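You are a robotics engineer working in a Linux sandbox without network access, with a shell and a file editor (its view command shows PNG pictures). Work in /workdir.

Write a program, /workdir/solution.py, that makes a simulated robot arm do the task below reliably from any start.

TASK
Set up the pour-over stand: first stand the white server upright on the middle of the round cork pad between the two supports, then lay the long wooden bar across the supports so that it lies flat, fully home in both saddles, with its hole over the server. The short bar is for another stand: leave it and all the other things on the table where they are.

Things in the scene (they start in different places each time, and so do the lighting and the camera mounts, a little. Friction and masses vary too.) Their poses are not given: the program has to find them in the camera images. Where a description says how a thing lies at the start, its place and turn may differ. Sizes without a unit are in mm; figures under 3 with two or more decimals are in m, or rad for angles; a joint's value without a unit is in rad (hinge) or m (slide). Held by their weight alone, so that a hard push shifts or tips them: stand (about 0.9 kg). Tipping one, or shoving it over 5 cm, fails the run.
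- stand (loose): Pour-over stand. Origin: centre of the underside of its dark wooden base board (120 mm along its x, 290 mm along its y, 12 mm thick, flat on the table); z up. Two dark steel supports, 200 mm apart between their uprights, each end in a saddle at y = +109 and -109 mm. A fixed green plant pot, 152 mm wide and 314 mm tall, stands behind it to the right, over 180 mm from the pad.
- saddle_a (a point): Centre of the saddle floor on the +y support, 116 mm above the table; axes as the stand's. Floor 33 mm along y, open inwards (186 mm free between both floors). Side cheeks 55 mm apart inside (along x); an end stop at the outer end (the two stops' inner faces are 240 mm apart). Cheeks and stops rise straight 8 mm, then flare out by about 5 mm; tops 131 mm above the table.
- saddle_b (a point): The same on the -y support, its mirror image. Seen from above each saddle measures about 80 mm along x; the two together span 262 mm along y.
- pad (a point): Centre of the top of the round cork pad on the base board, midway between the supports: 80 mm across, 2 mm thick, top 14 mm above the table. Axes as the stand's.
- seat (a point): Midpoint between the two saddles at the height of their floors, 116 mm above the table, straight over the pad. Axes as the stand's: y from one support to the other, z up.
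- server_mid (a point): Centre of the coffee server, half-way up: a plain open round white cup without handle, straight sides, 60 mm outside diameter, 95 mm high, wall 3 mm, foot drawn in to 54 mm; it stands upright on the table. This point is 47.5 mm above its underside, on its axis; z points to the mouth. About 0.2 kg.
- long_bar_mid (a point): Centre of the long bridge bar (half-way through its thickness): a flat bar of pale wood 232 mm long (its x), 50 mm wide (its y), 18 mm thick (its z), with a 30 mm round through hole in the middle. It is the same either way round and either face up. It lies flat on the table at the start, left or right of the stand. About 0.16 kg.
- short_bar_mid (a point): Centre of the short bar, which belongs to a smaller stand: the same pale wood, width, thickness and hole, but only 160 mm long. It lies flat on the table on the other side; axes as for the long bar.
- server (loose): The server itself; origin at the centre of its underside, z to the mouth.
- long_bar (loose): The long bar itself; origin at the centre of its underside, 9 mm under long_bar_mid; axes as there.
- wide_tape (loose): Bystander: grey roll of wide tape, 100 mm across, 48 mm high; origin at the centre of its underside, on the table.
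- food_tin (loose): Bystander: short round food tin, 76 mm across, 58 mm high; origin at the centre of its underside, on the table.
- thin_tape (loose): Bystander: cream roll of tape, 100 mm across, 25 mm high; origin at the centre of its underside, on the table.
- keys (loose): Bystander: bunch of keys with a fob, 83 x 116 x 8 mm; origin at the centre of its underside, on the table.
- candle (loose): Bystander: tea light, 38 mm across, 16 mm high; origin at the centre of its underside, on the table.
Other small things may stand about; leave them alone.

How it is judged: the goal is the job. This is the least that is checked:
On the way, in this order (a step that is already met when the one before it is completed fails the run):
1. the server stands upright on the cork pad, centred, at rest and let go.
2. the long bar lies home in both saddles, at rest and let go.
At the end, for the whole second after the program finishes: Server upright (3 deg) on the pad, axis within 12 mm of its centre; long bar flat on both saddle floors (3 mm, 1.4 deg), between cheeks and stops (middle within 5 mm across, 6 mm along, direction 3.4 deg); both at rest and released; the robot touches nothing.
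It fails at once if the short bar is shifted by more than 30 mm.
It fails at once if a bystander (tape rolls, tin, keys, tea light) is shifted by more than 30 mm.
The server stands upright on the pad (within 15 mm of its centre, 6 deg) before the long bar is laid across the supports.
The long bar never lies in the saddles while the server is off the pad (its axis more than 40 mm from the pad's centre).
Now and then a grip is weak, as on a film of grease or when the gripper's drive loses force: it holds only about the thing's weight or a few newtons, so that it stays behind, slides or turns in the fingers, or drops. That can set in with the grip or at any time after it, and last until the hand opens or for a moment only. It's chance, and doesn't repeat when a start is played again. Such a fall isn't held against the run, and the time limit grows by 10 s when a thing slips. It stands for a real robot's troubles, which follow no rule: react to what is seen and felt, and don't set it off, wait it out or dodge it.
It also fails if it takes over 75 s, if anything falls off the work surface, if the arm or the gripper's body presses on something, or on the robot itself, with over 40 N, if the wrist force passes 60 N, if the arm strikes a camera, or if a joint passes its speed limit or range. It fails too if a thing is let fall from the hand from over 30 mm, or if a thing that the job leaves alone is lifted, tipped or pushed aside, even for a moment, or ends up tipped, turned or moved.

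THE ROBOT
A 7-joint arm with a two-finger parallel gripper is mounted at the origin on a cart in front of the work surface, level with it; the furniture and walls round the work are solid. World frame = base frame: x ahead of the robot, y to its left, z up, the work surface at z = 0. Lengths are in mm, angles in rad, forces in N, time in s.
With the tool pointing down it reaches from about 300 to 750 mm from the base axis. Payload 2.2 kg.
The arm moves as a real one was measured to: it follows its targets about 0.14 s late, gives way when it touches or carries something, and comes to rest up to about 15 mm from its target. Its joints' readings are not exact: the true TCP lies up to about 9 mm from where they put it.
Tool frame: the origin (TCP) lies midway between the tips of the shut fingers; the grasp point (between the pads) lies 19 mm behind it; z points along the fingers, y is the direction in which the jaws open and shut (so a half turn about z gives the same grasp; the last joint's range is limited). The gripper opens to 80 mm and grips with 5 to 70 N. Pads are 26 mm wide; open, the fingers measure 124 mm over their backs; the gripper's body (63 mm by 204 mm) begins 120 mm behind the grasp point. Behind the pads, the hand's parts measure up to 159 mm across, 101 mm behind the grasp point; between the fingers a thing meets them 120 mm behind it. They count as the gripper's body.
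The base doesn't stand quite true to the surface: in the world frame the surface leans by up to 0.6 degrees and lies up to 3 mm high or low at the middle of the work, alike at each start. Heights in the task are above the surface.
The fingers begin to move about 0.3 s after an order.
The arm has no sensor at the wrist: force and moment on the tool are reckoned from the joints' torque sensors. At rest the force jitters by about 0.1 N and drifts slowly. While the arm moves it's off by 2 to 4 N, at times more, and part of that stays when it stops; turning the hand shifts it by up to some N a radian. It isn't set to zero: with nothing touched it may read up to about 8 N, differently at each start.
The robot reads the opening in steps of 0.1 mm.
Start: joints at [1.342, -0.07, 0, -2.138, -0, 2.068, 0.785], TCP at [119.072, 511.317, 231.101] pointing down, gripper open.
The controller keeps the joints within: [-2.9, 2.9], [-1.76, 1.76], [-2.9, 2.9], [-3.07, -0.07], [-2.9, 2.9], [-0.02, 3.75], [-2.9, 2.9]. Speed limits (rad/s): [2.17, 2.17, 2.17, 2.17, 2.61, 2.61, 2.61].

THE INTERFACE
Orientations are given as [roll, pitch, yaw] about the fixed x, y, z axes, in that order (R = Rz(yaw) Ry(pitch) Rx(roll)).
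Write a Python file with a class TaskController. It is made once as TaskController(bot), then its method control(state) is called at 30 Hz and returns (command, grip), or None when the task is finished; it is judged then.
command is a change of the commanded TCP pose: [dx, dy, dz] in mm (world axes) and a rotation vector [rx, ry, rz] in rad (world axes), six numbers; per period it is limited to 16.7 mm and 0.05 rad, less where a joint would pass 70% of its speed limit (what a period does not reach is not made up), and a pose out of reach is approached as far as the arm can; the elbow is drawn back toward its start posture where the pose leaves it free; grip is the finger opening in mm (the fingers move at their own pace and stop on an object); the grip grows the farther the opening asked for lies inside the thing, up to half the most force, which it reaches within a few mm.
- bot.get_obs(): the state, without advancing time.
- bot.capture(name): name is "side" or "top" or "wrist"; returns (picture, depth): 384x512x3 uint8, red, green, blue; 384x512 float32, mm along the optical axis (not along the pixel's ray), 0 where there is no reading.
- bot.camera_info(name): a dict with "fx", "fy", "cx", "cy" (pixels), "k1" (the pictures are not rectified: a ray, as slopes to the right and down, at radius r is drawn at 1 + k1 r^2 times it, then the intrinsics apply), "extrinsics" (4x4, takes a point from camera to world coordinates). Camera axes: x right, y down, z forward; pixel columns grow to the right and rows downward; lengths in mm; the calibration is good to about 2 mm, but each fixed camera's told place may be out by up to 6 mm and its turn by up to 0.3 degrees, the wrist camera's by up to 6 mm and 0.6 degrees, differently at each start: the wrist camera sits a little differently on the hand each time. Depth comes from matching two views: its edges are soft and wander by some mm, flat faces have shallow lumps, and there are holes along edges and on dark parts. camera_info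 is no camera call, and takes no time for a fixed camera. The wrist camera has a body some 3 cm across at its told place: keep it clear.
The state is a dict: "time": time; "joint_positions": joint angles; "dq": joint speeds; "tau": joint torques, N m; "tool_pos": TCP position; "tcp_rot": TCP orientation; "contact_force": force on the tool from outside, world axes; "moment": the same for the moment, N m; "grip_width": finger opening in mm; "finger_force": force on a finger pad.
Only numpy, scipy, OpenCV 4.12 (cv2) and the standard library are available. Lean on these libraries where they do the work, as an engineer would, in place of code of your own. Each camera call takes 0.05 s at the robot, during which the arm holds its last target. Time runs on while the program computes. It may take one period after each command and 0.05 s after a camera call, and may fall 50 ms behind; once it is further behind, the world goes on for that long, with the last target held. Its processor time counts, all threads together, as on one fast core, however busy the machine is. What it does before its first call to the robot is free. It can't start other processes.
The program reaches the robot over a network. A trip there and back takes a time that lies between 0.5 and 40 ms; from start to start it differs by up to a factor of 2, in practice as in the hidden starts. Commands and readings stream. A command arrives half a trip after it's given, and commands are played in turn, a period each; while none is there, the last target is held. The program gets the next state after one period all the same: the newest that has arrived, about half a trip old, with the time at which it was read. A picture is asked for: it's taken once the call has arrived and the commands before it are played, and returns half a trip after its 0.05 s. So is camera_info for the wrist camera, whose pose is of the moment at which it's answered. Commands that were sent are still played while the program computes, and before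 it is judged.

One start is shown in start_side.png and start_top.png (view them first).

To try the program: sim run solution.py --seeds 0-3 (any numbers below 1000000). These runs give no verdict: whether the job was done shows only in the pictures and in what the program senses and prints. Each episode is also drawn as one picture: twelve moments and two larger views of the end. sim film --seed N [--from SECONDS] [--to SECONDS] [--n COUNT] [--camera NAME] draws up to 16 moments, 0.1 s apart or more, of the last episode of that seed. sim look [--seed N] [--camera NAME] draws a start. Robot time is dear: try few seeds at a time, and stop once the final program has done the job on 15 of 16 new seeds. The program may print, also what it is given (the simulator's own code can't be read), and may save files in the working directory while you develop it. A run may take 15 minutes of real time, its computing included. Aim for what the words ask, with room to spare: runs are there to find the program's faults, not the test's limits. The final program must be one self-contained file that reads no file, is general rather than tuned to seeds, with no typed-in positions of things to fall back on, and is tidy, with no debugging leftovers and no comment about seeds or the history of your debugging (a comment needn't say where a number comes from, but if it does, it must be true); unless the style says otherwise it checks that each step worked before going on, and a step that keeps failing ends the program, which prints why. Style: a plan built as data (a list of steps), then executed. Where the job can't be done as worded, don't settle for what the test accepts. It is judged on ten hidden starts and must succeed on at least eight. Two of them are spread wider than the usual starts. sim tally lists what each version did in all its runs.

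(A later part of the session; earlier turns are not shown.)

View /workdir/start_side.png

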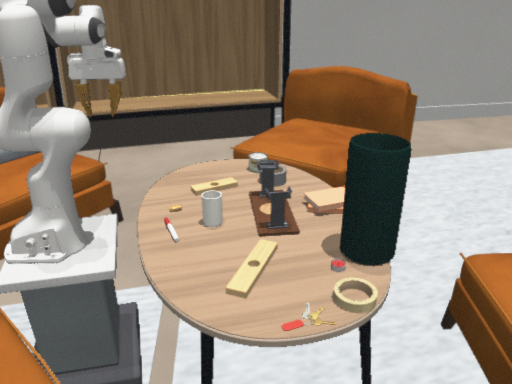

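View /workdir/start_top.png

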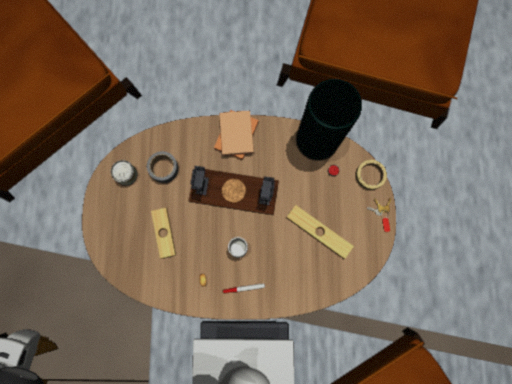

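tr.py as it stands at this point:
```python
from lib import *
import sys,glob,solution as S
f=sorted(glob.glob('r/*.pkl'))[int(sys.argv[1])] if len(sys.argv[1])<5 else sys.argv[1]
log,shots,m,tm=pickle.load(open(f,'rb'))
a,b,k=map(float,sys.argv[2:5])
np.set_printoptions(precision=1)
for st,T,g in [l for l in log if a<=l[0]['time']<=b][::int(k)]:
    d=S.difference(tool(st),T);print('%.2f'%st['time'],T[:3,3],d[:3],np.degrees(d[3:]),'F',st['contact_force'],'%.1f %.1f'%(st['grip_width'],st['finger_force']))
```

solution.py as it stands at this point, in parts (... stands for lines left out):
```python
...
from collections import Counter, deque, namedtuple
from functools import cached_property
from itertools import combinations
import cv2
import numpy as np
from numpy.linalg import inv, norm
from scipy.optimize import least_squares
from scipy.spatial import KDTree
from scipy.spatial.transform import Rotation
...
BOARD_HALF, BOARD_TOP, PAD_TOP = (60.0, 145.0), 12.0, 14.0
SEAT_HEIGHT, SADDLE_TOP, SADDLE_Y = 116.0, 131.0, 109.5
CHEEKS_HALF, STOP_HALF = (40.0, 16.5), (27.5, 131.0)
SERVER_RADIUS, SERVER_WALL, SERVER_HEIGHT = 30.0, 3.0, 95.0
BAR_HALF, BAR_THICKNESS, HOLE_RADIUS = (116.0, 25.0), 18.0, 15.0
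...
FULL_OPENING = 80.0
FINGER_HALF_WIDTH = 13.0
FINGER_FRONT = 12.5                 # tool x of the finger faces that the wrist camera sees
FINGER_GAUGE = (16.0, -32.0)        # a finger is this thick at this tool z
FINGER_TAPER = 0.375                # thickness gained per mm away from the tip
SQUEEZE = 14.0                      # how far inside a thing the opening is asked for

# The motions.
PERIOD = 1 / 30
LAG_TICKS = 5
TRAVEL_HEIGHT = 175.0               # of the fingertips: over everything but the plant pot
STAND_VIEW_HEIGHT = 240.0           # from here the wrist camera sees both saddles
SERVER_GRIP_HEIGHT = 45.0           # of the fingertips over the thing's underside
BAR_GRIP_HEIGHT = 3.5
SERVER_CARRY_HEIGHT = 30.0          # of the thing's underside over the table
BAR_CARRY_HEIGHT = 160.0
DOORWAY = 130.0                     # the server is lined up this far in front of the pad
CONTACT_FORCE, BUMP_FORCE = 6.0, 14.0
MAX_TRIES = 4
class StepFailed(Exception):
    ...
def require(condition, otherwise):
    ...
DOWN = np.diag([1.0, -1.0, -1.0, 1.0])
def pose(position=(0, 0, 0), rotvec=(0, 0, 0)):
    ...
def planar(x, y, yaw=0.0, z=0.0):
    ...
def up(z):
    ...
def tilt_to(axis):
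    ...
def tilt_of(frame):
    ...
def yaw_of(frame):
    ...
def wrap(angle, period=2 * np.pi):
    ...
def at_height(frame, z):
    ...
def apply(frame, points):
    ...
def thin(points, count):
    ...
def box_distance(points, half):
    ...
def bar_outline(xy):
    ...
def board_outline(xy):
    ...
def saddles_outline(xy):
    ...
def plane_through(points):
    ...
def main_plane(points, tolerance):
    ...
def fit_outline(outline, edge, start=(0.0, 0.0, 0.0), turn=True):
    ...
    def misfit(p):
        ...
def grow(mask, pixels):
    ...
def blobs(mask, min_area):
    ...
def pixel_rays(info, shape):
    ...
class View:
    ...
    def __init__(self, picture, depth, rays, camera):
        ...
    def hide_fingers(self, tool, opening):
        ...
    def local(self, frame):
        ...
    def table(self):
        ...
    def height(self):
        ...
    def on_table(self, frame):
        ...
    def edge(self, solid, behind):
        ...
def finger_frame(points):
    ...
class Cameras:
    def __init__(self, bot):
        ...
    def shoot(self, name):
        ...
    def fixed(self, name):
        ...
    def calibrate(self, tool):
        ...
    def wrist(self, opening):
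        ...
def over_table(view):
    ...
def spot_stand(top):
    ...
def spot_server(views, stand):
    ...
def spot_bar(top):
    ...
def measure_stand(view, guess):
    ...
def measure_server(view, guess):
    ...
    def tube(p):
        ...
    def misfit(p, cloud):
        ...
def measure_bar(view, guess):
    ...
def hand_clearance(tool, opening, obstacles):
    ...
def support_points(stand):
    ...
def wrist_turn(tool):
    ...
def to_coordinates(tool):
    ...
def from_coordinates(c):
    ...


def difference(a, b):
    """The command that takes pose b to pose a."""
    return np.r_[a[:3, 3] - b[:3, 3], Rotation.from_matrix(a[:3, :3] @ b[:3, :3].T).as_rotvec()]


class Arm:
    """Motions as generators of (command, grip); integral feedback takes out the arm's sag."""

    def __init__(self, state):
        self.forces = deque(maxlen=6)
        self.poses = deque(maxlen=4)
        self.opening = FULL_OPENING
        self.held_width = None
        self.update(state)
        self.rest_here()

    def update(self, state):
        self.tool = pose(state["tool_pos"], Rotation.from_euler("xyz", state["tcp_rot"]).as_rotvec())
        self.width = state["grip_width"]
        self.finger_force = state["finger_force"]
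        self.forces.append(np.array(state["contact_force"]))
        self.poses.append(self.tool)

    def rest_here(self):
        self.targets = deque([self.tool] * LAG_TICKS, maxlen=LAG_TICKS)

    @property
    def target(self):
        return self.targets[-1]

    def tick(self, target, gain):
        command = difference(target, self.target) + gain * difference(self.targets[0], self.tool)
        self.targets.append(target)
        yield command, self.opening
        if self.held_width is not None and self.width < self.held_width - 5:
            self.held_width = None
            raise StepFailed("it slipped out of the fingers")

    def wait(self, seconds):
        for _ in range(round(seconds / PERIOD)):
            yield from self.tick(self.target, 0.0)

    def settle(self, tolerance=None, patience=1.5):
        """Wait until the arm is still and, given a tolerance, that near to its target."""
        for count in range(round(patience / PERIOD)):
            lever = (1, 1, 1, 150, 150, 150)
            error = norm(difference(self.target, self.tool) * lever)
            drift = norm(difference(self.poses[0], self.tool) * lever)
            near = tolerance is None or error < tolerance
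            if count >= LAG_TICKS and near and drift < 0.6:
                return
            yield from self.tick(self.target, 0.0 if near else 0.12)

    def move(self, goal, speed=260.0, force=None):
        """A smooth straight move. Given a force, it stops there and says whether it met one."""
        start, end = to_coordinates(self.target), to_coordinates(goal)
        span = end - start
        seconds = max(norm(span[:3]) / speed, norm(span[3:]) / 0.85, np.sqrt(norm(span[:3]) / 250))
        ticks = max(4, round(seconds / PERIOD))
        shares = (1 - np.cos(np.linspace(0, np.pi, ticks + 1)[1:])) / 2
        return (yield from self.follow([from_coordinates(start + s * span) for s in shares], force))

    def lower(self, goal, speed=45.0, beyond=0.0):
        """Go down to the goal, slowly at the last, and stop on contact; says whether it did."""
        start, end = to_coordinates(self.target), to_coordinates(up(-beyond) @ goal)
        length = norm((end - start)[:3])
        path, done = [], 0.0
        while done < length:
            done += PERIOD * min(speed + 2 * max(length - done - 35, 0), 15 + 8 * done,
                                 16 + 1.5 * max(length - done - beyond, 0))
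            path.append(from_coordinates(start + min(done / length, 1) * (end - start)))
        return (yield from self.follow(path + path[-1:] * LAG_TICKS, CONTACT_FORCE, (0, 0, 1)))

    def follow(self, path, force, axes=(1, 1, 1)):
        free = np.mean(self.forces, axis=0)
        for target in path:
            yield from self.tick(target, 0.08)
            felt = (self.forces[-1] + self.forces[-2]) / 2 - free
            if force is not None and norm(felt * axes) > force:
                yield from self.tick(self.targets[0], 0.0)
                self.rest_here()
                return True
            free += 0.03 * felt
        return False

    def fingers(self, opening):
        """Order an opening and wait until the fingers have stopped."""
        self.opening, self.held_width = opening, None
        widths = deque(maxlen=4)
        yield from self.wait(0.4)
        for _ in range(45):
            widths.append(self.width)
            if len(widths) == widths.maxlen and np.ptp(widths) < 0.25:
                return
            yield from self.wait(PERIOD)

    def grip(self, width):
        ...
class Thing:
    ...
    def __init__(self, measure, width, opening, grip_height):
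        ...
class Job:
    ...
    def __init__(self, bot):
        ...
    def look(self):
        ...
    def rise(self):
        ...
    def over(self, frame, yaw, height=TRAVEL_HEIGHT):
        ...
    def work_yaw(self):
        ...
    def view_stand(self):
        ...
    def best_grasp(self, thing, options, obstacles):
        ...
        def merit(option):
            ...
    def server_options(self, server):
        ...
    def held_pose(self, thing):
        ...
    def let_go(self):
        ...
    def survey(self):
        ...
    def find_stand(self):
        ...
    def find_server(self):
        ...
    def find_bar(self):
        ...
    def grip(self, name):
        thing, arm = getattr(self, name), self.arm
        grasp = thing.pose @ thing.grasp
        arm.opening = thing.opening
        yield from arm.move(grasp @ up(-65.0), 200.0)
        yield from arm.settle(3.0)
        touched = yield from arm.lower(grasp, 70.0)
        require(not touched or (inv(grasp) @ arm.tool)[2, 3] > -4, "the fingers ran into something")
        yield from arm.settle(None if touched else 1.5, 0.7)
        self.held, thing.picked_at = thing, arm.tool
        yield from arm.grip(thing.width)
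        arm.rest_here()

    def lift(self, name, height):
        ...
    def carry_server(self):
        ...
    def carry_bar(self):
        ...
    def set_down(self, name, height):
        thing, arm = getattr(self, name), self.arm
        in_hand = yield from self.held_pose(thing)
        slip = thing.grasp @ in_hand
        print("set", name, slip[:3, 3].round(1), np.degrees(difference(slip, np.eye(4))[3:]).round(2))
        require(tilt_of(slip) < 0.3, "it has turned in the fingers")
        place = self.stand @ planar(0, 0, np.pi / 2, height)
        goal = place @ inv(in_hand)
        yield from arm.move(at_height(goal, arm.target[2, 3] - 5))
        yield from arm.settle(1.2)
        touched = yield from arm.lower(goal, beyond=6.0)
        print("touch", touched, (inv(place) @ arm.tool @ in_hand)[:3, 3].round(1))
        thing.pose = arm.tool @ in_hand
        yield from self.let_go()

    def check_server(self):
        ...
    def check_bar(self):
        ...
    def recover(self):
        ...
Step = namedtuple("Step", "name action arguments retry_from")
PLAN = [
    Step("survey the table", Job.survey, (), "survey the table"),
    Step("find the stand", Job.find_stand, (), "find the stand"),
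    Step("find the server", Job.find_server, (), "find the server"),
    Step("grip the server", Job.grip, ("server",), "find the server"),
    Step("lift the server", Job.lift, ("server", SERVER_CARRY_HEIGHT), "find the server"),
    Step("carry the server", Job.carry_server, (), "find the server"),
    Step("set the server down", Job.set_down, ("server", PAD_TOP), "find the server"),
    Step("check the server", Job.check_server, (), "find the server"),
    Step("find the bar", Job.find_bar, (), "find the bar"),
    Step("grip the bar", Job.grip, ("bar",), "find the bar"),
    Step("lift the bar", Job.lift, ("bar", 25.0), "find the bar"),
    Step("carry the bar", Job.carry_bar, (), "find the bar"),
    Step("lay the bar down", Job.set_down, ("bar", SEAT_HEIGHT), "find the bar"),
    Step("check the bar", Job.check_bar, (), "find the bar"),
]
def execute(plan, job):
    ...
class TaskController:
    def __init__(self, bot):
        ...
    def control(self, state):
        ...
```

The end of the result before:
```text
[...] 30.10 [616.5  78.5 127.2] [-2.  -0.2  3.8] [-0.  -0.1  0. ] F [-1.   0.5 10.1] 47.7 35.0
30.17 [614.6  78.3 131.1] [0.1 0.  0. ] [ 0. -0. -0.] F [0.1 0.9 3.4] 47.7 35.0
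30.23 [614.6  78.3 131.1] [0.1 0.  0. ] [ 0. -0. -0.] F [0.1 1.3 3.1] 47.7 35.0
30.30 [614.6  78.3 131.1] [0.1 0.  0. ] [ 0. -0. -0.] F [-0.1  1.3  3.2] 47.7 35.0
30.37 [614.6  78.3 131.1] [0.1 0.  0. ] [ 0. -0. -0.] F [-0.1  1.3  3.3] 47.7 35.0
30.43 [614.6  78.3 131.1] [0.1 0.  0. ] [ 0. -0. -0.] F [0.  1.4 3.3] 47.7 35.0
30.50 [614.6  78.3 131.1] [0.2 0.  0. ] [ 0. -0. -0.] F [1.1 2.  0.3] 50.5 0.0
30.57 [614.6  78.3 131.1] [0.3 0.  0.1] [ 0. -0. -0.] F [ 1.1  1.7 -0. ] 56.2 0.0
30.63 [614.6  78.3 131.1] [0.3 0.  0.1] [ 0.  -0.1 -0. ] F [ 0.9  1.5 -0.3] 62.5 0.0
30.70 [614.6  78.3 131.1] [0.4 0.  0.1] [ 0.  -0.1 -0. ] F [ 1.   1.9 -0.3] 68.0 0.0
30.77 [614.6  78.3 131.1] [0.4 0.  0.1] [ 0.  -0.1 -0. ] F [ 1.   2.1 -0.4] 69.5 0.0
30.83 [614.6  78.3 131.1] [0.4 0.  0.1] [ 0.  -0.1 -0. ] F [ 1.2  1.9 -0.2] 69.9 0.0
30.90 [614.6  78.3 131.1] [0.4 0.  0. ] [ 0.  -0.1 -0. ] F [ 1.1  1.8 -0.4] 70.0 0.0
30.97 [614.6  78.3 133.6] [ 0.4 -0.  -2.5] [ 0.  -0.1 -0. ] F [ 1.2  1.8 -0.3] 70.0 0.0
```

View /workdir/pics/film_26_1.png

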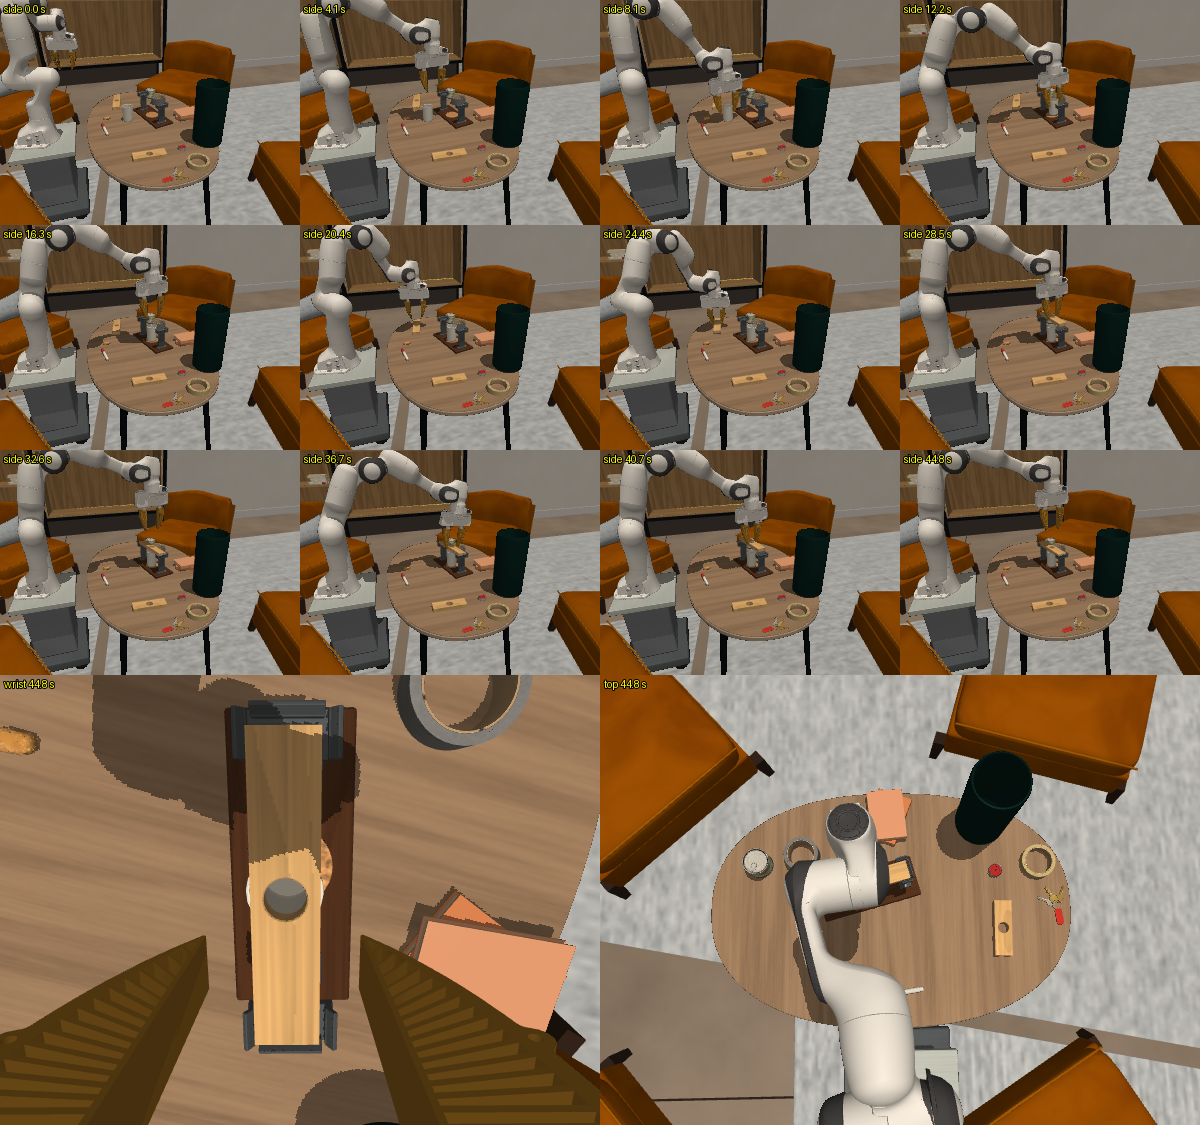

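```bash
cd /workdir; python3 - <<'E'
s=open('solution.py').read()
a=s.index('class Arm:');b=s.index('    def fingers(self')
s=s[:a]+'''class Arm:
    """Motions as generators of (command, grip). PI feedback takes out the sag and the friction."""

    def __init__(self, state):
        self.forces = deque(maxlen=6)
        self.poses = deque(maxlen=4)
        self.opening = FULL_OPENING
        self.held_width = None
        self.update(state)
        self.rest_here()

    def update(self, state):
        self.tool = pose(state["tool_pos"], Rotation.from_euler("xyz", state["tcp_rot"]).as_rotvec())
        self.width = state["grip_width"]
        self.finger_force = state["finger_force"]
        self.forces.append(np.array(state["contact_force"]))
        self.poses.append(self.tool)

    def rest_here(self):
        self.target = self.tool
        self.steps = deque([np.zeros(6)] * len(LAG), maxlen=len(LAG))
        self.error = np.zeros(6)

    def tick(self, target, feedback=True):
        step = difference(target, self.target)
        error = difference(self.target, self.tool) - LAG @ np.array(self.steps)
        command = step + feedback * (GAIN_P * (error - self.error) + GAIN_I * error)
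        self.target, self.error = target, error
        self.steps.appendleft(step)
        yield command, self.opening
        if self.held_width is not None and self.width < self.held_width - 5:
            self.held_width = None
            raise StepFailed("it slipped out of the fingers")

    def wait(self, seconds):
        for _ in range(round(seconds / PERIOD)):
            yield from self.tick(self.target, feedback=False)

    def settle(self, tolerance=4.0, patience=1.0):
        """Wait until the arm is that near to its target, or patience runs out, and is still."""
        lever = (1, 1, 1, 120, 120, 120)
        for count in range(round((patience + 0.5) / PERIOD)):
            near = norm(difference(self.target, self.tool) * lever) < tolerance
            done = count >= 5 and (near or count * PERIOD > patience)
            if done and norm(difference(self.poses[0], self.tool) * lever) < 0.6:
                return
            yield from self.tick(self.target, feedback=not done)

    def move(self, goal, speed=260.0, force=None):
        """A smooth straight move. Given a force, it stops there and says whether it met one."""
        start, end = to_coordinates(self.target), to_coordinates(goal)
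        span = end - start
        seconds = max(norm(span[:3]) / speed, norm(span[3:]) / 0.8, np.sqrt(norm(span[:3]) / 200))
        ticks = max(4, round(seconds / PERIOD))
        shares = (1 - np.cos(np.linspace(0, np.pi, ticks + 1)[1:])) / 2
        return (yield from self.follow([from_coordinates(start + s * span) for s in shares], force))

    def lower(self, goal, creep=22.0, creep_from=25.0, beyond=0.0):
        """Go down to the goal, steadily at the last, and stop on contact; says whether it did."""
        start, end = to_coordinates(self.target), to_coordinates(up(-beyond) @ goal)
        length = norm((end - start)[:3])
        path, done = [], 0.0
        while done < length:
            done += PERIOD * min(creep + 3 * max(length - beyond - creep_from - done, 0),
                                 creep + 7 * done, 110.0)
            path.append(from_coordinates(start + min(done / length, 1) * (end - start)))
        return (yield from self.follow(path + path[-1:] * 5, CONTACT_FORCE, (0, 0, 1)))

    def follow(self, path, force, axes=(1, 1, 1)):
        free = np.mean(self.forces, axis=0)
        for target in path:
            yield from self.tick(target)
            felt = (self.forces[-1] + self.forces[-2]) / 2 - free
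            if force is not None and norm(felt * axes) > force:
                yield -LAG @ np.array(self.steps), self.opening
                self.rest_here()
                return True
            free += 0.03 * felt
        return False

'''+s[b:]
s=s.replace("LAG_TICKS = 5\n","""LAG = np.r_[1.0, 1.0, 0.75 ** np.arange(1, 15)]     # share of each past step yet to be made
GAIN_P, GAIN_I = 0.6, 0.16          # of the pose feedback, per period
""")
s=s.replace("""        yield from arm.settle(3.0)
        touched = yield from arm.lower(grasp, 70.0)""","""        yield from arm.settle()
        touched = yield from arm.lower(grasp, creep=30.0, creep_from=10.0)""")
s=s.replace("        yield from arm.settle(None if touched else 1.5, 0.7)\n","        yield from arm.settle(2.0, 0.5)\n")
s=s.replace("""        yield from arm.settle(1.2)
        touched = yield from arm.lower(goal, beyond=6.0)""","""        touched = yield from arm.lower(goal, creep_from=40.0, beyond=6.0)""")
open('solution.py','w').write(s)
E
cat solution.py devtail.py > dev.py; sim run dev.py --seeds 2,3;  python3 tr.py -1 4 32 5
```

```text
seed 2: ran (34.83 s, 0.19 s of it while the program computed)
  peaks (forces smoothed over 0.04 s; joint_speed as a share of its limit): {'wrist_N': 10.16, 'joint_speed': 0.56}
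  printed:
    10.1 lift server [-0.2  0.2  2.3] [ 0.05 -0.17 -0.  ]
    13.3 set server [-0.2  0.2  2.2] [ 0.11 -0.08  0.  ]
    14.6 touch True [-0.5 -0.3  0.6]
    17.3 server [ 1.6 -0.7 -1.6] 0.92
    25.2 lift bar [0.8 0.1 1.5] [0.05 0.01 0.07]
    28.0 set bar [0.9 0.1 1.5] [0.08 0.   0.05]
    30.6 touch True [ 0.1 -0.4 -0.2]
    33.4 bar [-0.9 -2.4 -0.1] [ 0.1   0.01 -0.31]
    33.4 The stand is set up.
    33.4 r/1799219501056894395.pkl
seed 3: ran (33.11 s, 0.22 s of it while the program computed)
  peaks (forces smoothed over 0.04 s; joint_speed as a share of its limit): {'wrist_N': 4.06, 'joint_speed': 0.58}
  printed:
    10.1 lift server [0.9 0.1 1.8] [ 0.04 -0.24  0.  ]
    11.8 set server [0.8 0.1 1.7] [ 0.07 -0.18  0.  ]
    12.8 touch True [-0.2 -1.9  0.5]
    16.0 server [ 5.9 -0.7 -1.6] 1.12
    23.3 lift bar [3.6 0.1 1.3] [0.22 0.05 0.05]
    26.9 set bar [3.4 0.2 1.2] [0.16 0.05 0.07]
    29.2 touch True [-0.1 -0.5 -0.2]
    31.6 bar [-2.1  0.2 -0.1] [-0.02 -0.01 -0.17]
    31.6 The stand is set up.
    31.6 r/1799219501086788146.pkl
seed 2 drawn, picture: /workdir/pics/film_28_2.png
seed 3 drawn, picture: /workdir/pics/film_28_3.png
2 run
4.00 [484.6  69.  180.8] [30.7  3.6 15.8] [0.2 0.6 0.2] F [ 2.   0.1 -0.1] 80.0 0.0
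4.17 [472.3  67.8 175. ] [ 5.7  3.7 10.9] [ 0.7 -0.1  0.3] F [-0.1  1.4  0.5] 80.0 0.0
4.33 [472.3  67.8 175. ] [-5.1  1.6  3.3] [ 0.6 -0.3  0.2] F [-2.  -0.8 -0.8] 80.0 0.0
4.50 [472.3  67.8 175. ] [-4.1  0.7  2.3] [ 0.4 -0.4  0.1] F [-1.7 -0.5  1.9] 80.0 0.0
4.67 [472.3  67.8 175. ] [-3.1  0.3  1.2] [ 0.2 -0.3  0.1] F [-1.1  1.2  0.6] 80.0 0.0
4.83 [472.3  67.8 175. ] [-1.  -0.2  0.1] [-0.1 -0.2  0.1] F [-1.   2.6  1.8] 80.0 0.0
5.00 [472.3  67.8 175. ] [-0.1 -0.7 -0.5] [-0.2 -0.2  0. ] F [-1.6  1.2 -0.3] 80.0 0.0
5.23 [472.9  65.8 162.9] [-0.5  0.6 11.2] [-0.4 -0.1 -0. ] F [-0.3  2.1 -0.3] 80.0 0.0
5.40 [474.3  61.4 136.1] [ 2.6  2.4 28.8] [-0.7 -0.4 -0.3] F [0.4 0.2 2.2] 80.0 0.0
5.57 [475.3  58.1 116. ] [ 1.8  1.7 19.1] [-0.7 -0.1 -0.5] F [0.5 1.  1.4] 80.0 0.0
5.73 [475.4  57.8 113.9] [-1.1 -1.4 -3.3] [-0.6  0.7 -0.2] F [ 1.  -0.3  0.1] 80.0 0.0
5.90 [475.4  57.8 113.9] [ 0.9 -0.5 -3.3] [-0.3  0.4 -0.1] F [ 0.3  0.4 -1.2] 80.0 0.0
6.07 [475.4  57.8 113.9] [2.5 1.  0.6] [-0.1 -0.1 -0.1] F [0.3 1.6 0.6] 80.0 0.0
6.23 [475.4  57.8 113.9] [3.1 1.2 1.9] [-0.  -0.2 -0. ] F [0.2 1.5 1.1] 80.0 0.0
6.40 [475.4  57.8 106. ] [3.  1.1 9.8] [ 0.  -0.2 -0. ] F [0.5 1.6 1.2] 80.0 0.0
6.57 [475.5  57.9  88.6] [ 0.9  0.9 22.4] [ 0.2 -0.4  0. ] F [0.  1.5 2.7] 80.0 0.0
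6.73 [475.6  58.   72.5] [-2.5  0.2 19.9] [ 0.2 -0.4  0. ] F [-0.9  0.6  1.4] 80.0 0.0
6.90 [475.7  58.1  62.9] [-3.  -0.2  7.5] [-0.1  0.1  0. ] F [0.1 1.1 0.2] 80.0 0.0
7.07 [475.7  58.1  57.1] [-2.6 -0.4  2. ] [-0.1  0.3  0. ] F [ 0.3 -1.   0.7] 80.0 0.0
7.23 [475.7  58.1  52.1] [-0.8 -0.2  6.7] [ 0. -0. -0.] F [ 1.7 -0.6  0.2] 80.0 0.0
7.40 [475.7  58.1  48.9] [0.3 0.1 7.6] [ 0.1 -0.2 -0. ] F [-0.4  0.3  0.8] 80.0 0.0
7.57 [475.7  58.1  48.9] [-0.4  0.   0.7] [-0.  0.  0.] F [ 1.7 -0.9  0.5] 80.0 0.0
7.73 [475.7  58.1  48.9] [-0.8 -0.2 -2.3] [-0.1  0.2  0. ] F [0.9 0.5 1.2] 80.0 0.0
7.90 [475.7  58.1  48.9] [ 1.2 -0.  -1.1] [-0. -0. -0.] F [ 0.7 -0.   0.1] 80.0 0.0
8.07 [475.7  58.1  48.9] [ 2.1  0.2 -0.5] [ 0.  -0.1 -0. ] F [0.4 0.4 0.6] 80.0 0.0
8.23 [475.7  58.1  48.9] [ 2.   0.3 -0.6] [ 0.1 -0.1 -0. ] F [ 0.3  0.1 -0.1] 80.0 0.0
8.40 [475.7  58.1  48.9] [ 2.   0.4 -0.6] [ 0.1 -0.1 -0. ] F [ 0.5 -0.3  0.1] 79.3 0.0
8.57 [475.7  58.1  48.9] [ 2.   0.5 -0.6] [ 0.1 -0.1 -0. ] F [ 0.2  0.2 -0.2] 65.1 0.2
8.73 [475.7  58.1  48.9] [ 2.1  0.6 -0.6] [ 0.1 -0.1 -0. ] F [ 0.4  0.8 -0.5] 57.0 35.0
8.90 [477.8  58.7  56. ] [ 0.   0.  -7.6] [ 0. -0. -0.] F [ 0.2  0.9 -1.5] 57.0 35.0
9.07 [477.8  58.7  72.3] [  0.7   0.3 -21.7] [ 0.   0.2 -0. ] F [ 0.1  1.3 -3.9] 57.0 35.0
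9.23 [477.8  58.7  74.4] [ 3.3  1.3 -9.2] [ 0.2  0.2 -0. ] F [ 0.5  0.4 -1.3] 57.0 35.0
9.40 [477.8  58.7  74.4] [4.4 1.8 4.4] [ 0.4 -0.2 -0. ] F [ 0.6 -0.3 -2.1] 57.0 35.0
9.57 [477.8  58.7  74.4] [0.5 1.4 3.1] [ 0.4  0.1 -0. ] F [ 1.9  0.2 -2.1] 57.0 35.0
9.73 [477.8  58.7  74.4] [-4.8  0.8 -0.5] [0.3 0.6 0. ] F [ 0.6 -0.1 -1.3] 57.0 35.0
9.90 [477.8  58.7  74.4] [-4.2  0.4 -0.6] [0.2 0.5 0.2] F [ 0.2  0.  -1.3] 57.0 35.0
10.07 [477.8  58.7  74.4] [-2.5 -0.1 -0.1] [0.1 0.1 0.2] F [ 0.1  1.5 -1.5] 57.0 35.0
10.31 [480.8  59.2  74.5] [-5.2 -0.6 -0.2] [0.1 0.1 0.3] F [-0.   1.  -1.5] 57.0 35.0
10.47 [498.   61.6  75.3] [-19.8  -2.7   0.5] [ 0.2 -0.2  0.4] F [-2.  -0.9 -2.2] 57.0 35.0
10.64 [526.7  65.7  76.5] [-30.5  -4.2   4.3] [ 0.3 -0.9  0.3] F [-0.9  0.4 -2.1] 57.0 35.0
10.81 [560.2  70.5  77.9] [-33.1  -4.5   4. ] [ 0.2 -0.5  0.1] F [-0.6 -1.  -2.1] 57.0 35.0
10.97 [590.4  74.8  79.2] [-27.9  -4.2  -2.4] [ 0.1 -0.1  0.1] F [ 0.8  1.  -3.1] 57.0 35.0
11.14 [610.4  77.7  80. ] [-18.7  -3.1  -7.1] [-0.   0.2  0. ] F [ 0.6 -0.9 -2.9] 57.0 35.0
11.31 [615.6  78.4  80.3] [-5.3 -1.2 -3.8] [-0.1  0.1  0. ] F [ 1.2 -0.5 -3.2] 57.0 35.0
11.47 [615.6  78.4  80.3] [ 0.1 -0.4  0.1] [-0. -0. -0.] F [-0.6  0.7 -3.6] 57.0 35.0
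11.71 [615.6  78.4  80.3] [-0.4 -0.4  0. ] [-0.   0.1 -0. ] F [-1.3  0.9 -3.2] 57.0 35.0
11.94 [615.8  77.9  77. ] [-0.6  0.4  3.3] [ 0.1  0.2 -0. ] F [-0.8  1.2 -3.4] 57.0 35.0
12.11 [615.9  77.6  73.1] [-1.3  0.1  5.5] [ 0.   0.3 -0. ] F [ 0.7  0.7 -2.5] 57.0 35.0
12.28 [615.9  77.6  69.4] [-0.8 -0.2  4.3] [-0.   0.3 -0. ] F [ 1.1  0.2 -1.5] 57.0 35.0
12.44 [615.9  77.6  65.7] [ 0.6 -0.1  2.8] [-0.   0.1 -0. ] F [-0.5  0.3 -1.4] 57.0 35.0
12.61 [615.9  77.6  62.1] [1.2 0.1 3.4] [-0.   0.1 -0. ] F [ 0.6  1.4 -3.2] 57.0 35.0
12.78 [615.9  77.6  58.4] [1.7 0.1 4.8] [-0. -0. -0.] F [-2.4 -0.8  5.7] 57.0 35.0
12.94 [617.7  77.6  63.1] [ 0.  0. -0.] [ 0.  0. -0.] F [-2.3  0.9  3.4] 57.0 35.0
13.11 [617.7  77.6  63.1] [ 0.  0. -0.] [ 0.  0. -0.] F [-2.4  0.9  3.4] 57.0 35.0
13.28 [617.7  77.6  63.1] [ 0.4 -0.2  0.1] [ 0.  -0.1 -0. ] F [-1.3  0.3  0.4] 65.4 0.0
13.44 [617.7  77.6  63.1] [0.7 0.2 0.2] [ 0.  -0.1 -0. ] F [-0.9  1.1 -0.2] 78.8 0.0
13.61 [617.7  77.6  63.1] [0.7 0.4 0.2] [ 0.  -0.1 -0. ] F [-0.4  1.3 -0.6] 80.0 0.0
13.78 [617.6  77.6  72. ] [ 0.8  0.3 -8.7] [ 0.  -0.1 -0. ] F [-0.6  1.3 -0.1] 80.0 0.0
13.94 [617.4  77.8 103.3] [  1.8   0.1 -35.1] [ 0.  -0.3  0. ] F [-0.3  1.7 -1.8] 80.0 0.0
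14.11 [617.   78.1 142.3] [  2.1   0.5 -41.3] [0.1 0.1 0.1] F [ 0.3  0.3 -1. ] 80.0 0.0
14.28 [616.8  78.3 169.9] [  2.3   0.8 -18.3] [ 0.2 -0.4  0. ] F [0.1 0.5 0.1] 80.0 0.0
14.44 [616.7  78.3 177.2] [-2.  -0.1 -0.9] [ 0.2 -0.6  0. ] F [-0.4 -0.5  1.2] 80.0 0.0
14.61 [616.5  78.3 198.6] [ -4.9  -0.6 -23.8] [-0.1 -0.1  0. ] F [-1.6  1.1 -2. ] 80.0 0.0
14.78 [616.3  78.2 227.1] [ -1.6  -0.3 -35. ] [-0.4  0.3 -0. ] F [-0.1 -0.3 -2. ] 80.0 0.0
14.94 [616.1  78.2 240. ] [  5.3  -0.4 -13. ] [-0.4 -0.2 -0.1] F [1.3 1.  0.8] 80.0 0.0
15.11 [616.1  78.2 240. ] [ 3.  -1.2  3.7] [-0.3 -0.5 -0.2] F [ 0.8 -1.   1. ] 80.0 0.0
15.28 [616.1  78.2 240. ] [-0.6 -0.8  0. ] [-0.3  0.1 -0.1] F [0.1 0.9 0.3] 80.0 0.0
15.44 [616.1  78.2 240. ] [-3.3 -0.7 -3.3] [-0.3  0.5 -0.1] F [ 1.1 -1.6 -0.6] 80.0 0.0
15.61 [616.1  78.2 240. ] [-3.4 -0.9 -3.4] [-0.3  0.5 -0.1] F [ 1.1 -0.4 -0. ] 80.0 0.0
15.78 [616.1  78.2 240. ] [-2.5 -1.2 -3.2] [-0.3  0.3 -0.1] F [ 3.3 -0.1 -0. ] 80.0 0.0
15.94 [616.1  78.2 240. ] [-1.5 -0.9 -2.6] [-0.3  0.2 -0.1] F [ 1.5 -0.8  1.4] 80.0 0.0
16.18 [615.1  76.3 239.6] [ 0.1  1.2 -1.6] [-0.2  0.1 -0.2] F [ 0.8 -1.1  0.1] 80.0 0.0
16.34 [603.   55.9 235.8] [12.5 18.4  2.3] [-0.2  0.1 -0.9] F [0.9 0.3 0.4] 80.0 0.0
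16.51 [579.1  15.5 228. ] [30.8 37.1  6.4] [-0.3  0.2 -1.3] F [0.8 2.5 2.3] 80.0 0.0
16.68 [546.6 -39.6 217.5] [38.  43.5  8.6] [-0.3  0.4 -1.8] F [ 1.   1.8 -0.6] 80.0 0.0
16.84 [ 509.7 -102.2  205.6] [34.6 49.7 12.9] [ 0.1  0.4 -2.3] F [1.  0.9 1. ] 80.0 0.0
17.01 [ 473.3 -163.8  193.8] [29.8 59.  13.8] [ 0.9  0.  -2.4] F [-0.2  1.6  0.7] 80.0 0.0
17.18 [ 442.2 -216.5  183.8] [25.8 55.3  9.7] [ 0.8 -0.2 -2.1] F [ 0.6  1.6 -0.5] 80.0 0.0
17.34 [ 420.5 -253.3  176.8] [19.3 40.2  5.7] [ 0.5 -0.1 -1.6] F [-1.6  1.6 -0.1] 80.0 0.0
17.51 [ 411.1 -269.3  173.7] [ 9.9 23.   4.7] [ 0.3 -0.2 -0.9] F [ 1.  -1.3 -1.3] 80.0 0.0
17.68 [ 410.8 -269.7  173.6] [ 2.7 10.4  3.9] [ 0.2 -0.3 -0.3] F [-0.3  0.5  0.6] 80.0 0.0
17.84 [ 410.8 -269.7  173.6] [1.5 8.  3.5] [ 0.1 -0.4  0. ] F [1.  2.1 0.4] 80.0 0.0
18.01 [ 410.8 -269.7  173.6] [0.1 4.8 1.6] [ 0.  -0.2  0.1] F [-0.1  1.1  0.2] 80.0 0.0
18.18 [ 410.8 -269.7  173.6] [-2.   1.3 -1.3] [-0.1 -0.   0. ] F [ 1.7 -1.4  1. ] 80.0 0.0
18.34 [ 410.8 -269.7  173.6] [-2.4  0.7 -2.1] [-0.1  0.1  0.1] F [ 2.4 -1.1  1.4] 80.0 0.0
18.58 [ 410.8 -269.6  160.1] [-1.9  0.2 11.2] [-0.2  0.1  0.2] F [ 1.1 -0.3  0.5] 80.0 0.0
18.75 [ 410.9 -269.2  126.8] [ 0.7 -3.7 33.8] [-0.6 -0.   0.3] F [ 0.5 -0.   1.2] 79.3 0.0
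18.92 [ 411.  -268.8   91.5] [ 0.5 -2.4 32.8] [-0.3  0.1  0.3] F [-0.1  0.9  1.3] 70.6 0.0
19.08 [ 411.  -268.6   73. ] [-1.9  0.1 11.9] [0.  0.7 0.2] F [-0.7  1.9 -1.7] 70.0 0.0
19.25 [ 411.  -268.6   72.4] [-1.1 -0.8 -1.7] [0.  0.7 0.1] F [-1.4  0.2  0.9] 70.0 0.0
19.42 [ 411.  -268.6   72.4] [ 0.7 -2.   0.5] [-0.   0.2 -0. ] F [-0.6 -0.2  0.9] 70.0 0.0
19.58 [ 411.  -268.6   72.4] [ 1.5 -2.5  2.1] [-0.1  0.  -0. ] F [ 0.2 -0.6 -0.1] 70.0 0.0
19.75 [ 411.  -268.7   68.7] [ 1.7 -2.2  6. ] [-0. -0. -0.] F [ 0.1 -0.2  0.1] 70.0 0.0
19.92 [ 411.1 -268.8   54.5] [ 2.2 -1.3 19.1] [-0.  -0.3 -0. ] F [0.6 1.6 1.6] 70.0 0.0
20.08 [ 411.1 -268.9   36.6] [-0.2  1.2 24. ] [-0.1 -0.5  0. ] F [-0.2  1.3  0.2] 70.0 0.0
20.25 [ 411.2 -269.    24.7] [-2.7  1.9 12.2] [-0. -0.  0.] F [-0.2 -1.4 -0. ] 70.0 0.0
20.42 [ 411.2 -269.1   17.6] [-3.8  2.1  2.2] [0.1 0.3 0. ] F [-0.4  1.6 -1.9] 70.0 0.0
20.58 [ 411.2 -269.1   12.6] [-0.6  0.4  5.4] [0.  0.1 0. ] F [ 0.9  0.9 -0.1] 70.0 0.0
20.75 [ 411.2 -269.2    7.6] [ 1.  -0.5  9.9] [-0.  -0.2 -0. ] F [-0.9 -0.2  1.7] 70.0 0.0
20.92 [ 411.2 -269.2    7.4] [ 0.1 -0.1  2.7] [-0. -0.  0.] F [ 1.2  0.7 -0.1] 70.0 0.0
21.08 [ 411.2 -269.2    7.4] [-0.9  0.6 -2.7] [0.1 0.1 0. ] F [-0.6  0.1  0.2] 70.0 0.0
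21.25 [ 411.2 -269.2    7.4] [ 0.7 -0.3 -1.9] [ 0. -0.  0.] F [-0.9 -0.7  1.3] 70.0 0.0
21.42 [ 411.2 -269.2    7.4] [ 1.7 -0.9 -1.2] [ 0.  -0.1 -0. ] F [ 0.6 -0.6  0.8] 70.0 0.0
21.58 [ 411.2 -269.2    7.4] [ 1.9 -0.7 -1.2] [ 0.1 -0.2 -0. ] F [ 0.2 -0.5  0.7] 70.0 0.0
21.75 [ 411.2 -269.2    7.4] [ 2.  -0.4 -1.3] [ 0.1 -0.2 -0. ] F [ 0.2 -0.1  1.2] 70.0 0.0
21.92 [ 411.2 -269.2    7.4] [ 2.1 -0.3 -1.3] [ 0.1 -0.2 -0. ] F [ 0.5 -0.   1.6] 61.5 0.0
22.08 [ 411.2 -269.2    7.4] [ 2.1 -0.2 -1.3] [ 0.2 -0.2 -0. ] F [0.2 0.4 1.5] 47.7 35.0
22.25 [ 413.3 -269.4    8.1] [ 0.  0. -2.] [ 0. -0. -0.] F [0.  0.3 3.2] 47.7 35.1
22.42 [ 413.3 -269.4   22.8] [  0.3   0.  -16.2] [ 0.1 -0.  -0. ] F [-0.5  0.9 -0.7] 47.7 35.0
22.58 [ 413.3 -269.4   27.1] [  1.3   0.4 -11.4] [ 0.3  0.1 -0. ] F [-0.3  0.1 -3.4] 47.7 35.0
22.75 [ 413.3 -269.4   27.1] [ 3.3 -0.9  2.3] [ 0.1 -0.3  0.1] F [ 1.7  0.1 -0.5] 47.7 35.0
22.92 [ 413.3 -269.4   27.1] [ 3.  -1.7  5.4] [ 0.  -0.4  0.2] F [ 0.7  1.3 -1.3] 47.7 35.0
23.08 [ 413.3 -269.4   27.1] [-0.9  0.6  2.7] [0.2 0.  0.3] F [ 1.3  0.6 -1.4] 47.7 35.0
23.25 [ 413.3 -269.4   27.1] [-2.5  1.9  1.5] [0.3 0.2 0.4] F [ 0.9  2.  -1.3] 47.7 35.0
23.48 [ 413.3 -269.4   36. ] [-2.6  1.9 -7.5] [0.3 0.2 0.4] F [ 1.6  1.8 -1.5] 47.7 35.0
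23.65 [ 413.3 -269.4   68.2] [ -1.9   1.2 -35.4] [0.2 0.2 0.2] F [ 0.5  1.2 -3.2] 47.7 35.0
23.82 [ 413.3 -269.4  110.8] [  1.5   0.3 -46.4] [0.4 0.4 0.2] F [-0.1  1.6 -3.2] 47.7 35.0
23.98 [ 413.3 -269.4  146.3] [  4.5  -1.6 -27.3] [ 0.1 -0.3  0.1] F [ 2.   0.2 -0.4] 47.7 35.0
24.15 [ 413.3 -269.4  160. ] [-1.1  0.8 -4.7] [-0.2 -0.7  0. ] F [-2.  -0.6 -0.1] 47.7 35.0
24.32 [ 416.7 -263.5  160.2] [-6.5 -3.1 -1.3] [-0.2 -0.4  0.2] F [-0.7  1.6 -0.5] 47.7 35.0
24.48 [ 426.6 -246.1  160.6] [-13.6 -13.6  -6.3] [0.  0.1 0.4] F [ 0.1 -2.  -2.3] 47.7 35.0
24.65 [ 442.4 -218.5  161.3] [-17.2 -26.6  -3.5] [-0.1  0.2  0.8] F [ 0.  -0.6 -2.5] 47.7 35.0
24.82 [ 463.  -182.6  162.3] [-18.9 -34.8   0.7] [-0.4  0.1  1.2] F [-0.1  0.9 -1.2] 47.7 35.0
24.98 [ 486.9 -140.7  163.4] [-23.2 -38.5   0.2] [-0.5  0.1  1.6] F [-0.5  2.3 -2.9] 47.7 35.0
25.15 [512.6 -95.8 164.5] [-26.8 -43.2  -1.2] [-0.5  0.1  1.7] F [-1.  -1.1 -0.9] 47.7 35.0
25.32 [538.3 -50.9 165.7] [-26.3 -45.   -0.7] [-0.2 -0.1  1.6] F [-0.8 -2.3 -1. ] 47.7 35.0
25.48 [562.3  -9.  166.8] [-24.  -39.7  -0.4] [ 0.4 -0.2  1.4] F [ 0.5  0.4 -1.9] 47.7 35.0
25.65 [582.9  26.9 167.7] [-21.8 -33.6  -1. ] [0.7 0.  1.2] F [-3.1  2.  -1.1] 47.7 35.0
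25.82 [598.7  54.5 168.4] [-17.3 -29.   -1.5] [0.3 0.1 1. ] F [ 2.   0.7 -1.2] 47.7 35.0
25.98 [608.6  71.9 168.9] [-10.8 -20.1  -1.7] [0.3 0.2 0.7] F [-0.  -0.5 -3.4] 47.7 35.0
26.15 [612.   77.8 169.1] [-4.  -7.9 -1.5] [0.3 0.2 0.4] F [ 2.1  2.1 -1.7] 47.7 35.0
26.32 [612.   77.8 169.1] [ 0.  -2.9 -1.2] [0.2 0.1 0.1] F [-0.4  0.7 -2.4] 47.7 35.0
26.48 [612.   77.8 169.1] [ 0.7 -5.  -0.8] [-0.   0.1 -0.1] F [ 0.8  1.4 -1.8] 47.7 35.0
26.65 [612.   77.8 169.1] [ 0.8 -4.3 -0.9] [-0.2  0.1  0. ] F [ 0.9  0.6 -1.8] 47.7 35.0
26.82 [612.   77.8 169.1] [ 0.6 -0.8 -0.9] [-0.3  0.1  0.1] F [-0.1 -1.3 -2.4] 47.7 35.0
27.05 [612.   77.4 168.6] [ 0.7 -0.3 -0.4] [-0.5  0.   0.2] F [ 0.8 -0.4 -1.1] 47.7 35.0
27.22 [612.6  74.1 163.3] [0.3 0.7 4.6] [-0.7  0.2  0.1] F [ 0.3 -0.1 -2.1] 47.7 35.0
27.38 [612.6  74.1 159.7] [ 0.6 -2.3  7.1] [-0.7  0.2 -0.3] F [-0.8  0.1 -1.7] 47.7 35.0
27.55 [612.6  74.1 156. ] [ 1.4 -0.5  5.1] [-0.3  0.1 -0.5] F [ 0.2  0.4 -2.4] 47.7 35.0
27.72 [612.6  74.1 152.3] [0.2 1.  2.1] [-0.2  0.2 -0.4] F [ 1.3 -0.9 -1.9] 47.7 35.0
27.88 [612.6  74.1 148.7] [ 0.1 -0.1  3.4] [-0.1  0.1 -0.2] F [ 0.7 -2.2 -0.7] 47.7 35.0
28.05 [612.6  74.1 145. ] [ 0.2 -0.8  5.1] [-0.  -0.  -0.1] F [-1.  -0.6 -0.5] 47.7 35.0
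28.22 [612.6  74.1 141.3] [-0.4  0.2  4.1] [-0. -0. -0.] F [-0.  -0.6 -0.3] 47.7 35.0
28.38 [612.6  74.1 137.7] [-0.2  0.5  2.9] [-0.  0.  0.] F [ 1.3  0.7 -1.9] 47.7 35.0
28.55 [612.6  74.1 134. ] [ 0.3 -0.3  3.3] [ 0.  0. -0.] F [ 0.9  0.6 -1.3] 47.7 35.0
28.72 [612.6  74.1 130.3] [ 0.2 -0.3  4.1] [ 0. -0. -0.] F [ 0.1  0.9 -0.9] 47.7 35.0
28.88 [612.6  74.1 126.7] [-0.2  0.3  3.9] [ 0. -0.  0.] F [ 1.1  0.3 -2.2] 47.7 35.0
29.05 [612.6  74.1 123. ] [-0.2  0.2  3.4] [0. 0. 0.] F [ 0.8  0.3 -0.7] 47.7 35.0
29.22 [612.6  74.1 120.1] [ 0.5 -0.1  3.6] [ 0.  -0.1 -0. ] F [0.3 1.2 1.8] 47.7 35.0
29.38 [613.1  74.  123.6] [ 0.1  0.  -0. ] [-0. -0. -0.] F [-1.3  0.7  2.3] 47.7 35.0
29.55 [613.1  74.  123.6] [ 0.1  0.  -0.1] [-0. -0. -0.] F [-0.7  0.6  1.3] 48.5 9.5
29.72 [613.1  74.  123.6] [ 0.3  0.1 -0. ] [ 0.  -0.1 -0. ] F [0.  1.2 0.9] 62.5 0.0
29.88 [613.1  74.  123.6] [ 0.4  0.3 -0.1] [ 0.  -0.1  0. ] F [-0.   1.4  1.3] 69.8 0.0
30.05 [613.1  74.  125.8] [ 0.4  0.3 -2.3] [ 0.  -0.1  0. ] F [0.2 1.4 1.5] 70.0 0.0
30.22 [612.8  74.1 146.6] [  1.4   0.2 -21.8] [ 0.  -0.2  0. ] F [ 0.8  1.2 -0.7] 70.0 0.0
30.38 [612.6  74.2 170.1] [  2.6  -0.2 -27.5] [-0.  -0.1 -0. ] F [ 1.   0.4 -2.3] 70.0 0.0
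30.55 [612.5  74.3 177.2] [ 2.4  0.1 -3.5] [ 0.  -0.4 -0. ] F [1.  0.  1.5] 70.0 0.0
30.72 [612.8  75.2 198.6] [ -1.5  -0.5 -14. ] [-0.1 -0.5 -0. ] F [0.  1.1 1.4] 70.0 0.0
30.88 [613.1  76.3 227.1] [ -3.4  -1.7 -33. ] [-0.2  0.1 -0.1] F [ 0.5  0.5 -0.6] 70.0 0.0
31.05 [613.3  76.8 240. ] [  2.   -0.8 -15.2] [-0.1 -0.1 -0.1] F [ 1.7 -0.6 -0.3] 70.0 0.0
31.22 [613.3  76.8 240. ] [2.2 0.5 4.6] [ 0.1 -0.5 -0. ] F [-0.1  0.6  1.8] 70.0 0.0
31.38 [613.3  76.8 240. ] [-0.7  0.3  1.7] [-0.  -0.1  0. ] F [ 1.1  0.8 -0.4] 70.0 0.0
31.55 [613.3  76.8 240. ] [-2.5 -0.5 -2.1] [-0.1  0.3  0. ] F [ 0.4  1.3 -0.3] 70.0 0.0
```

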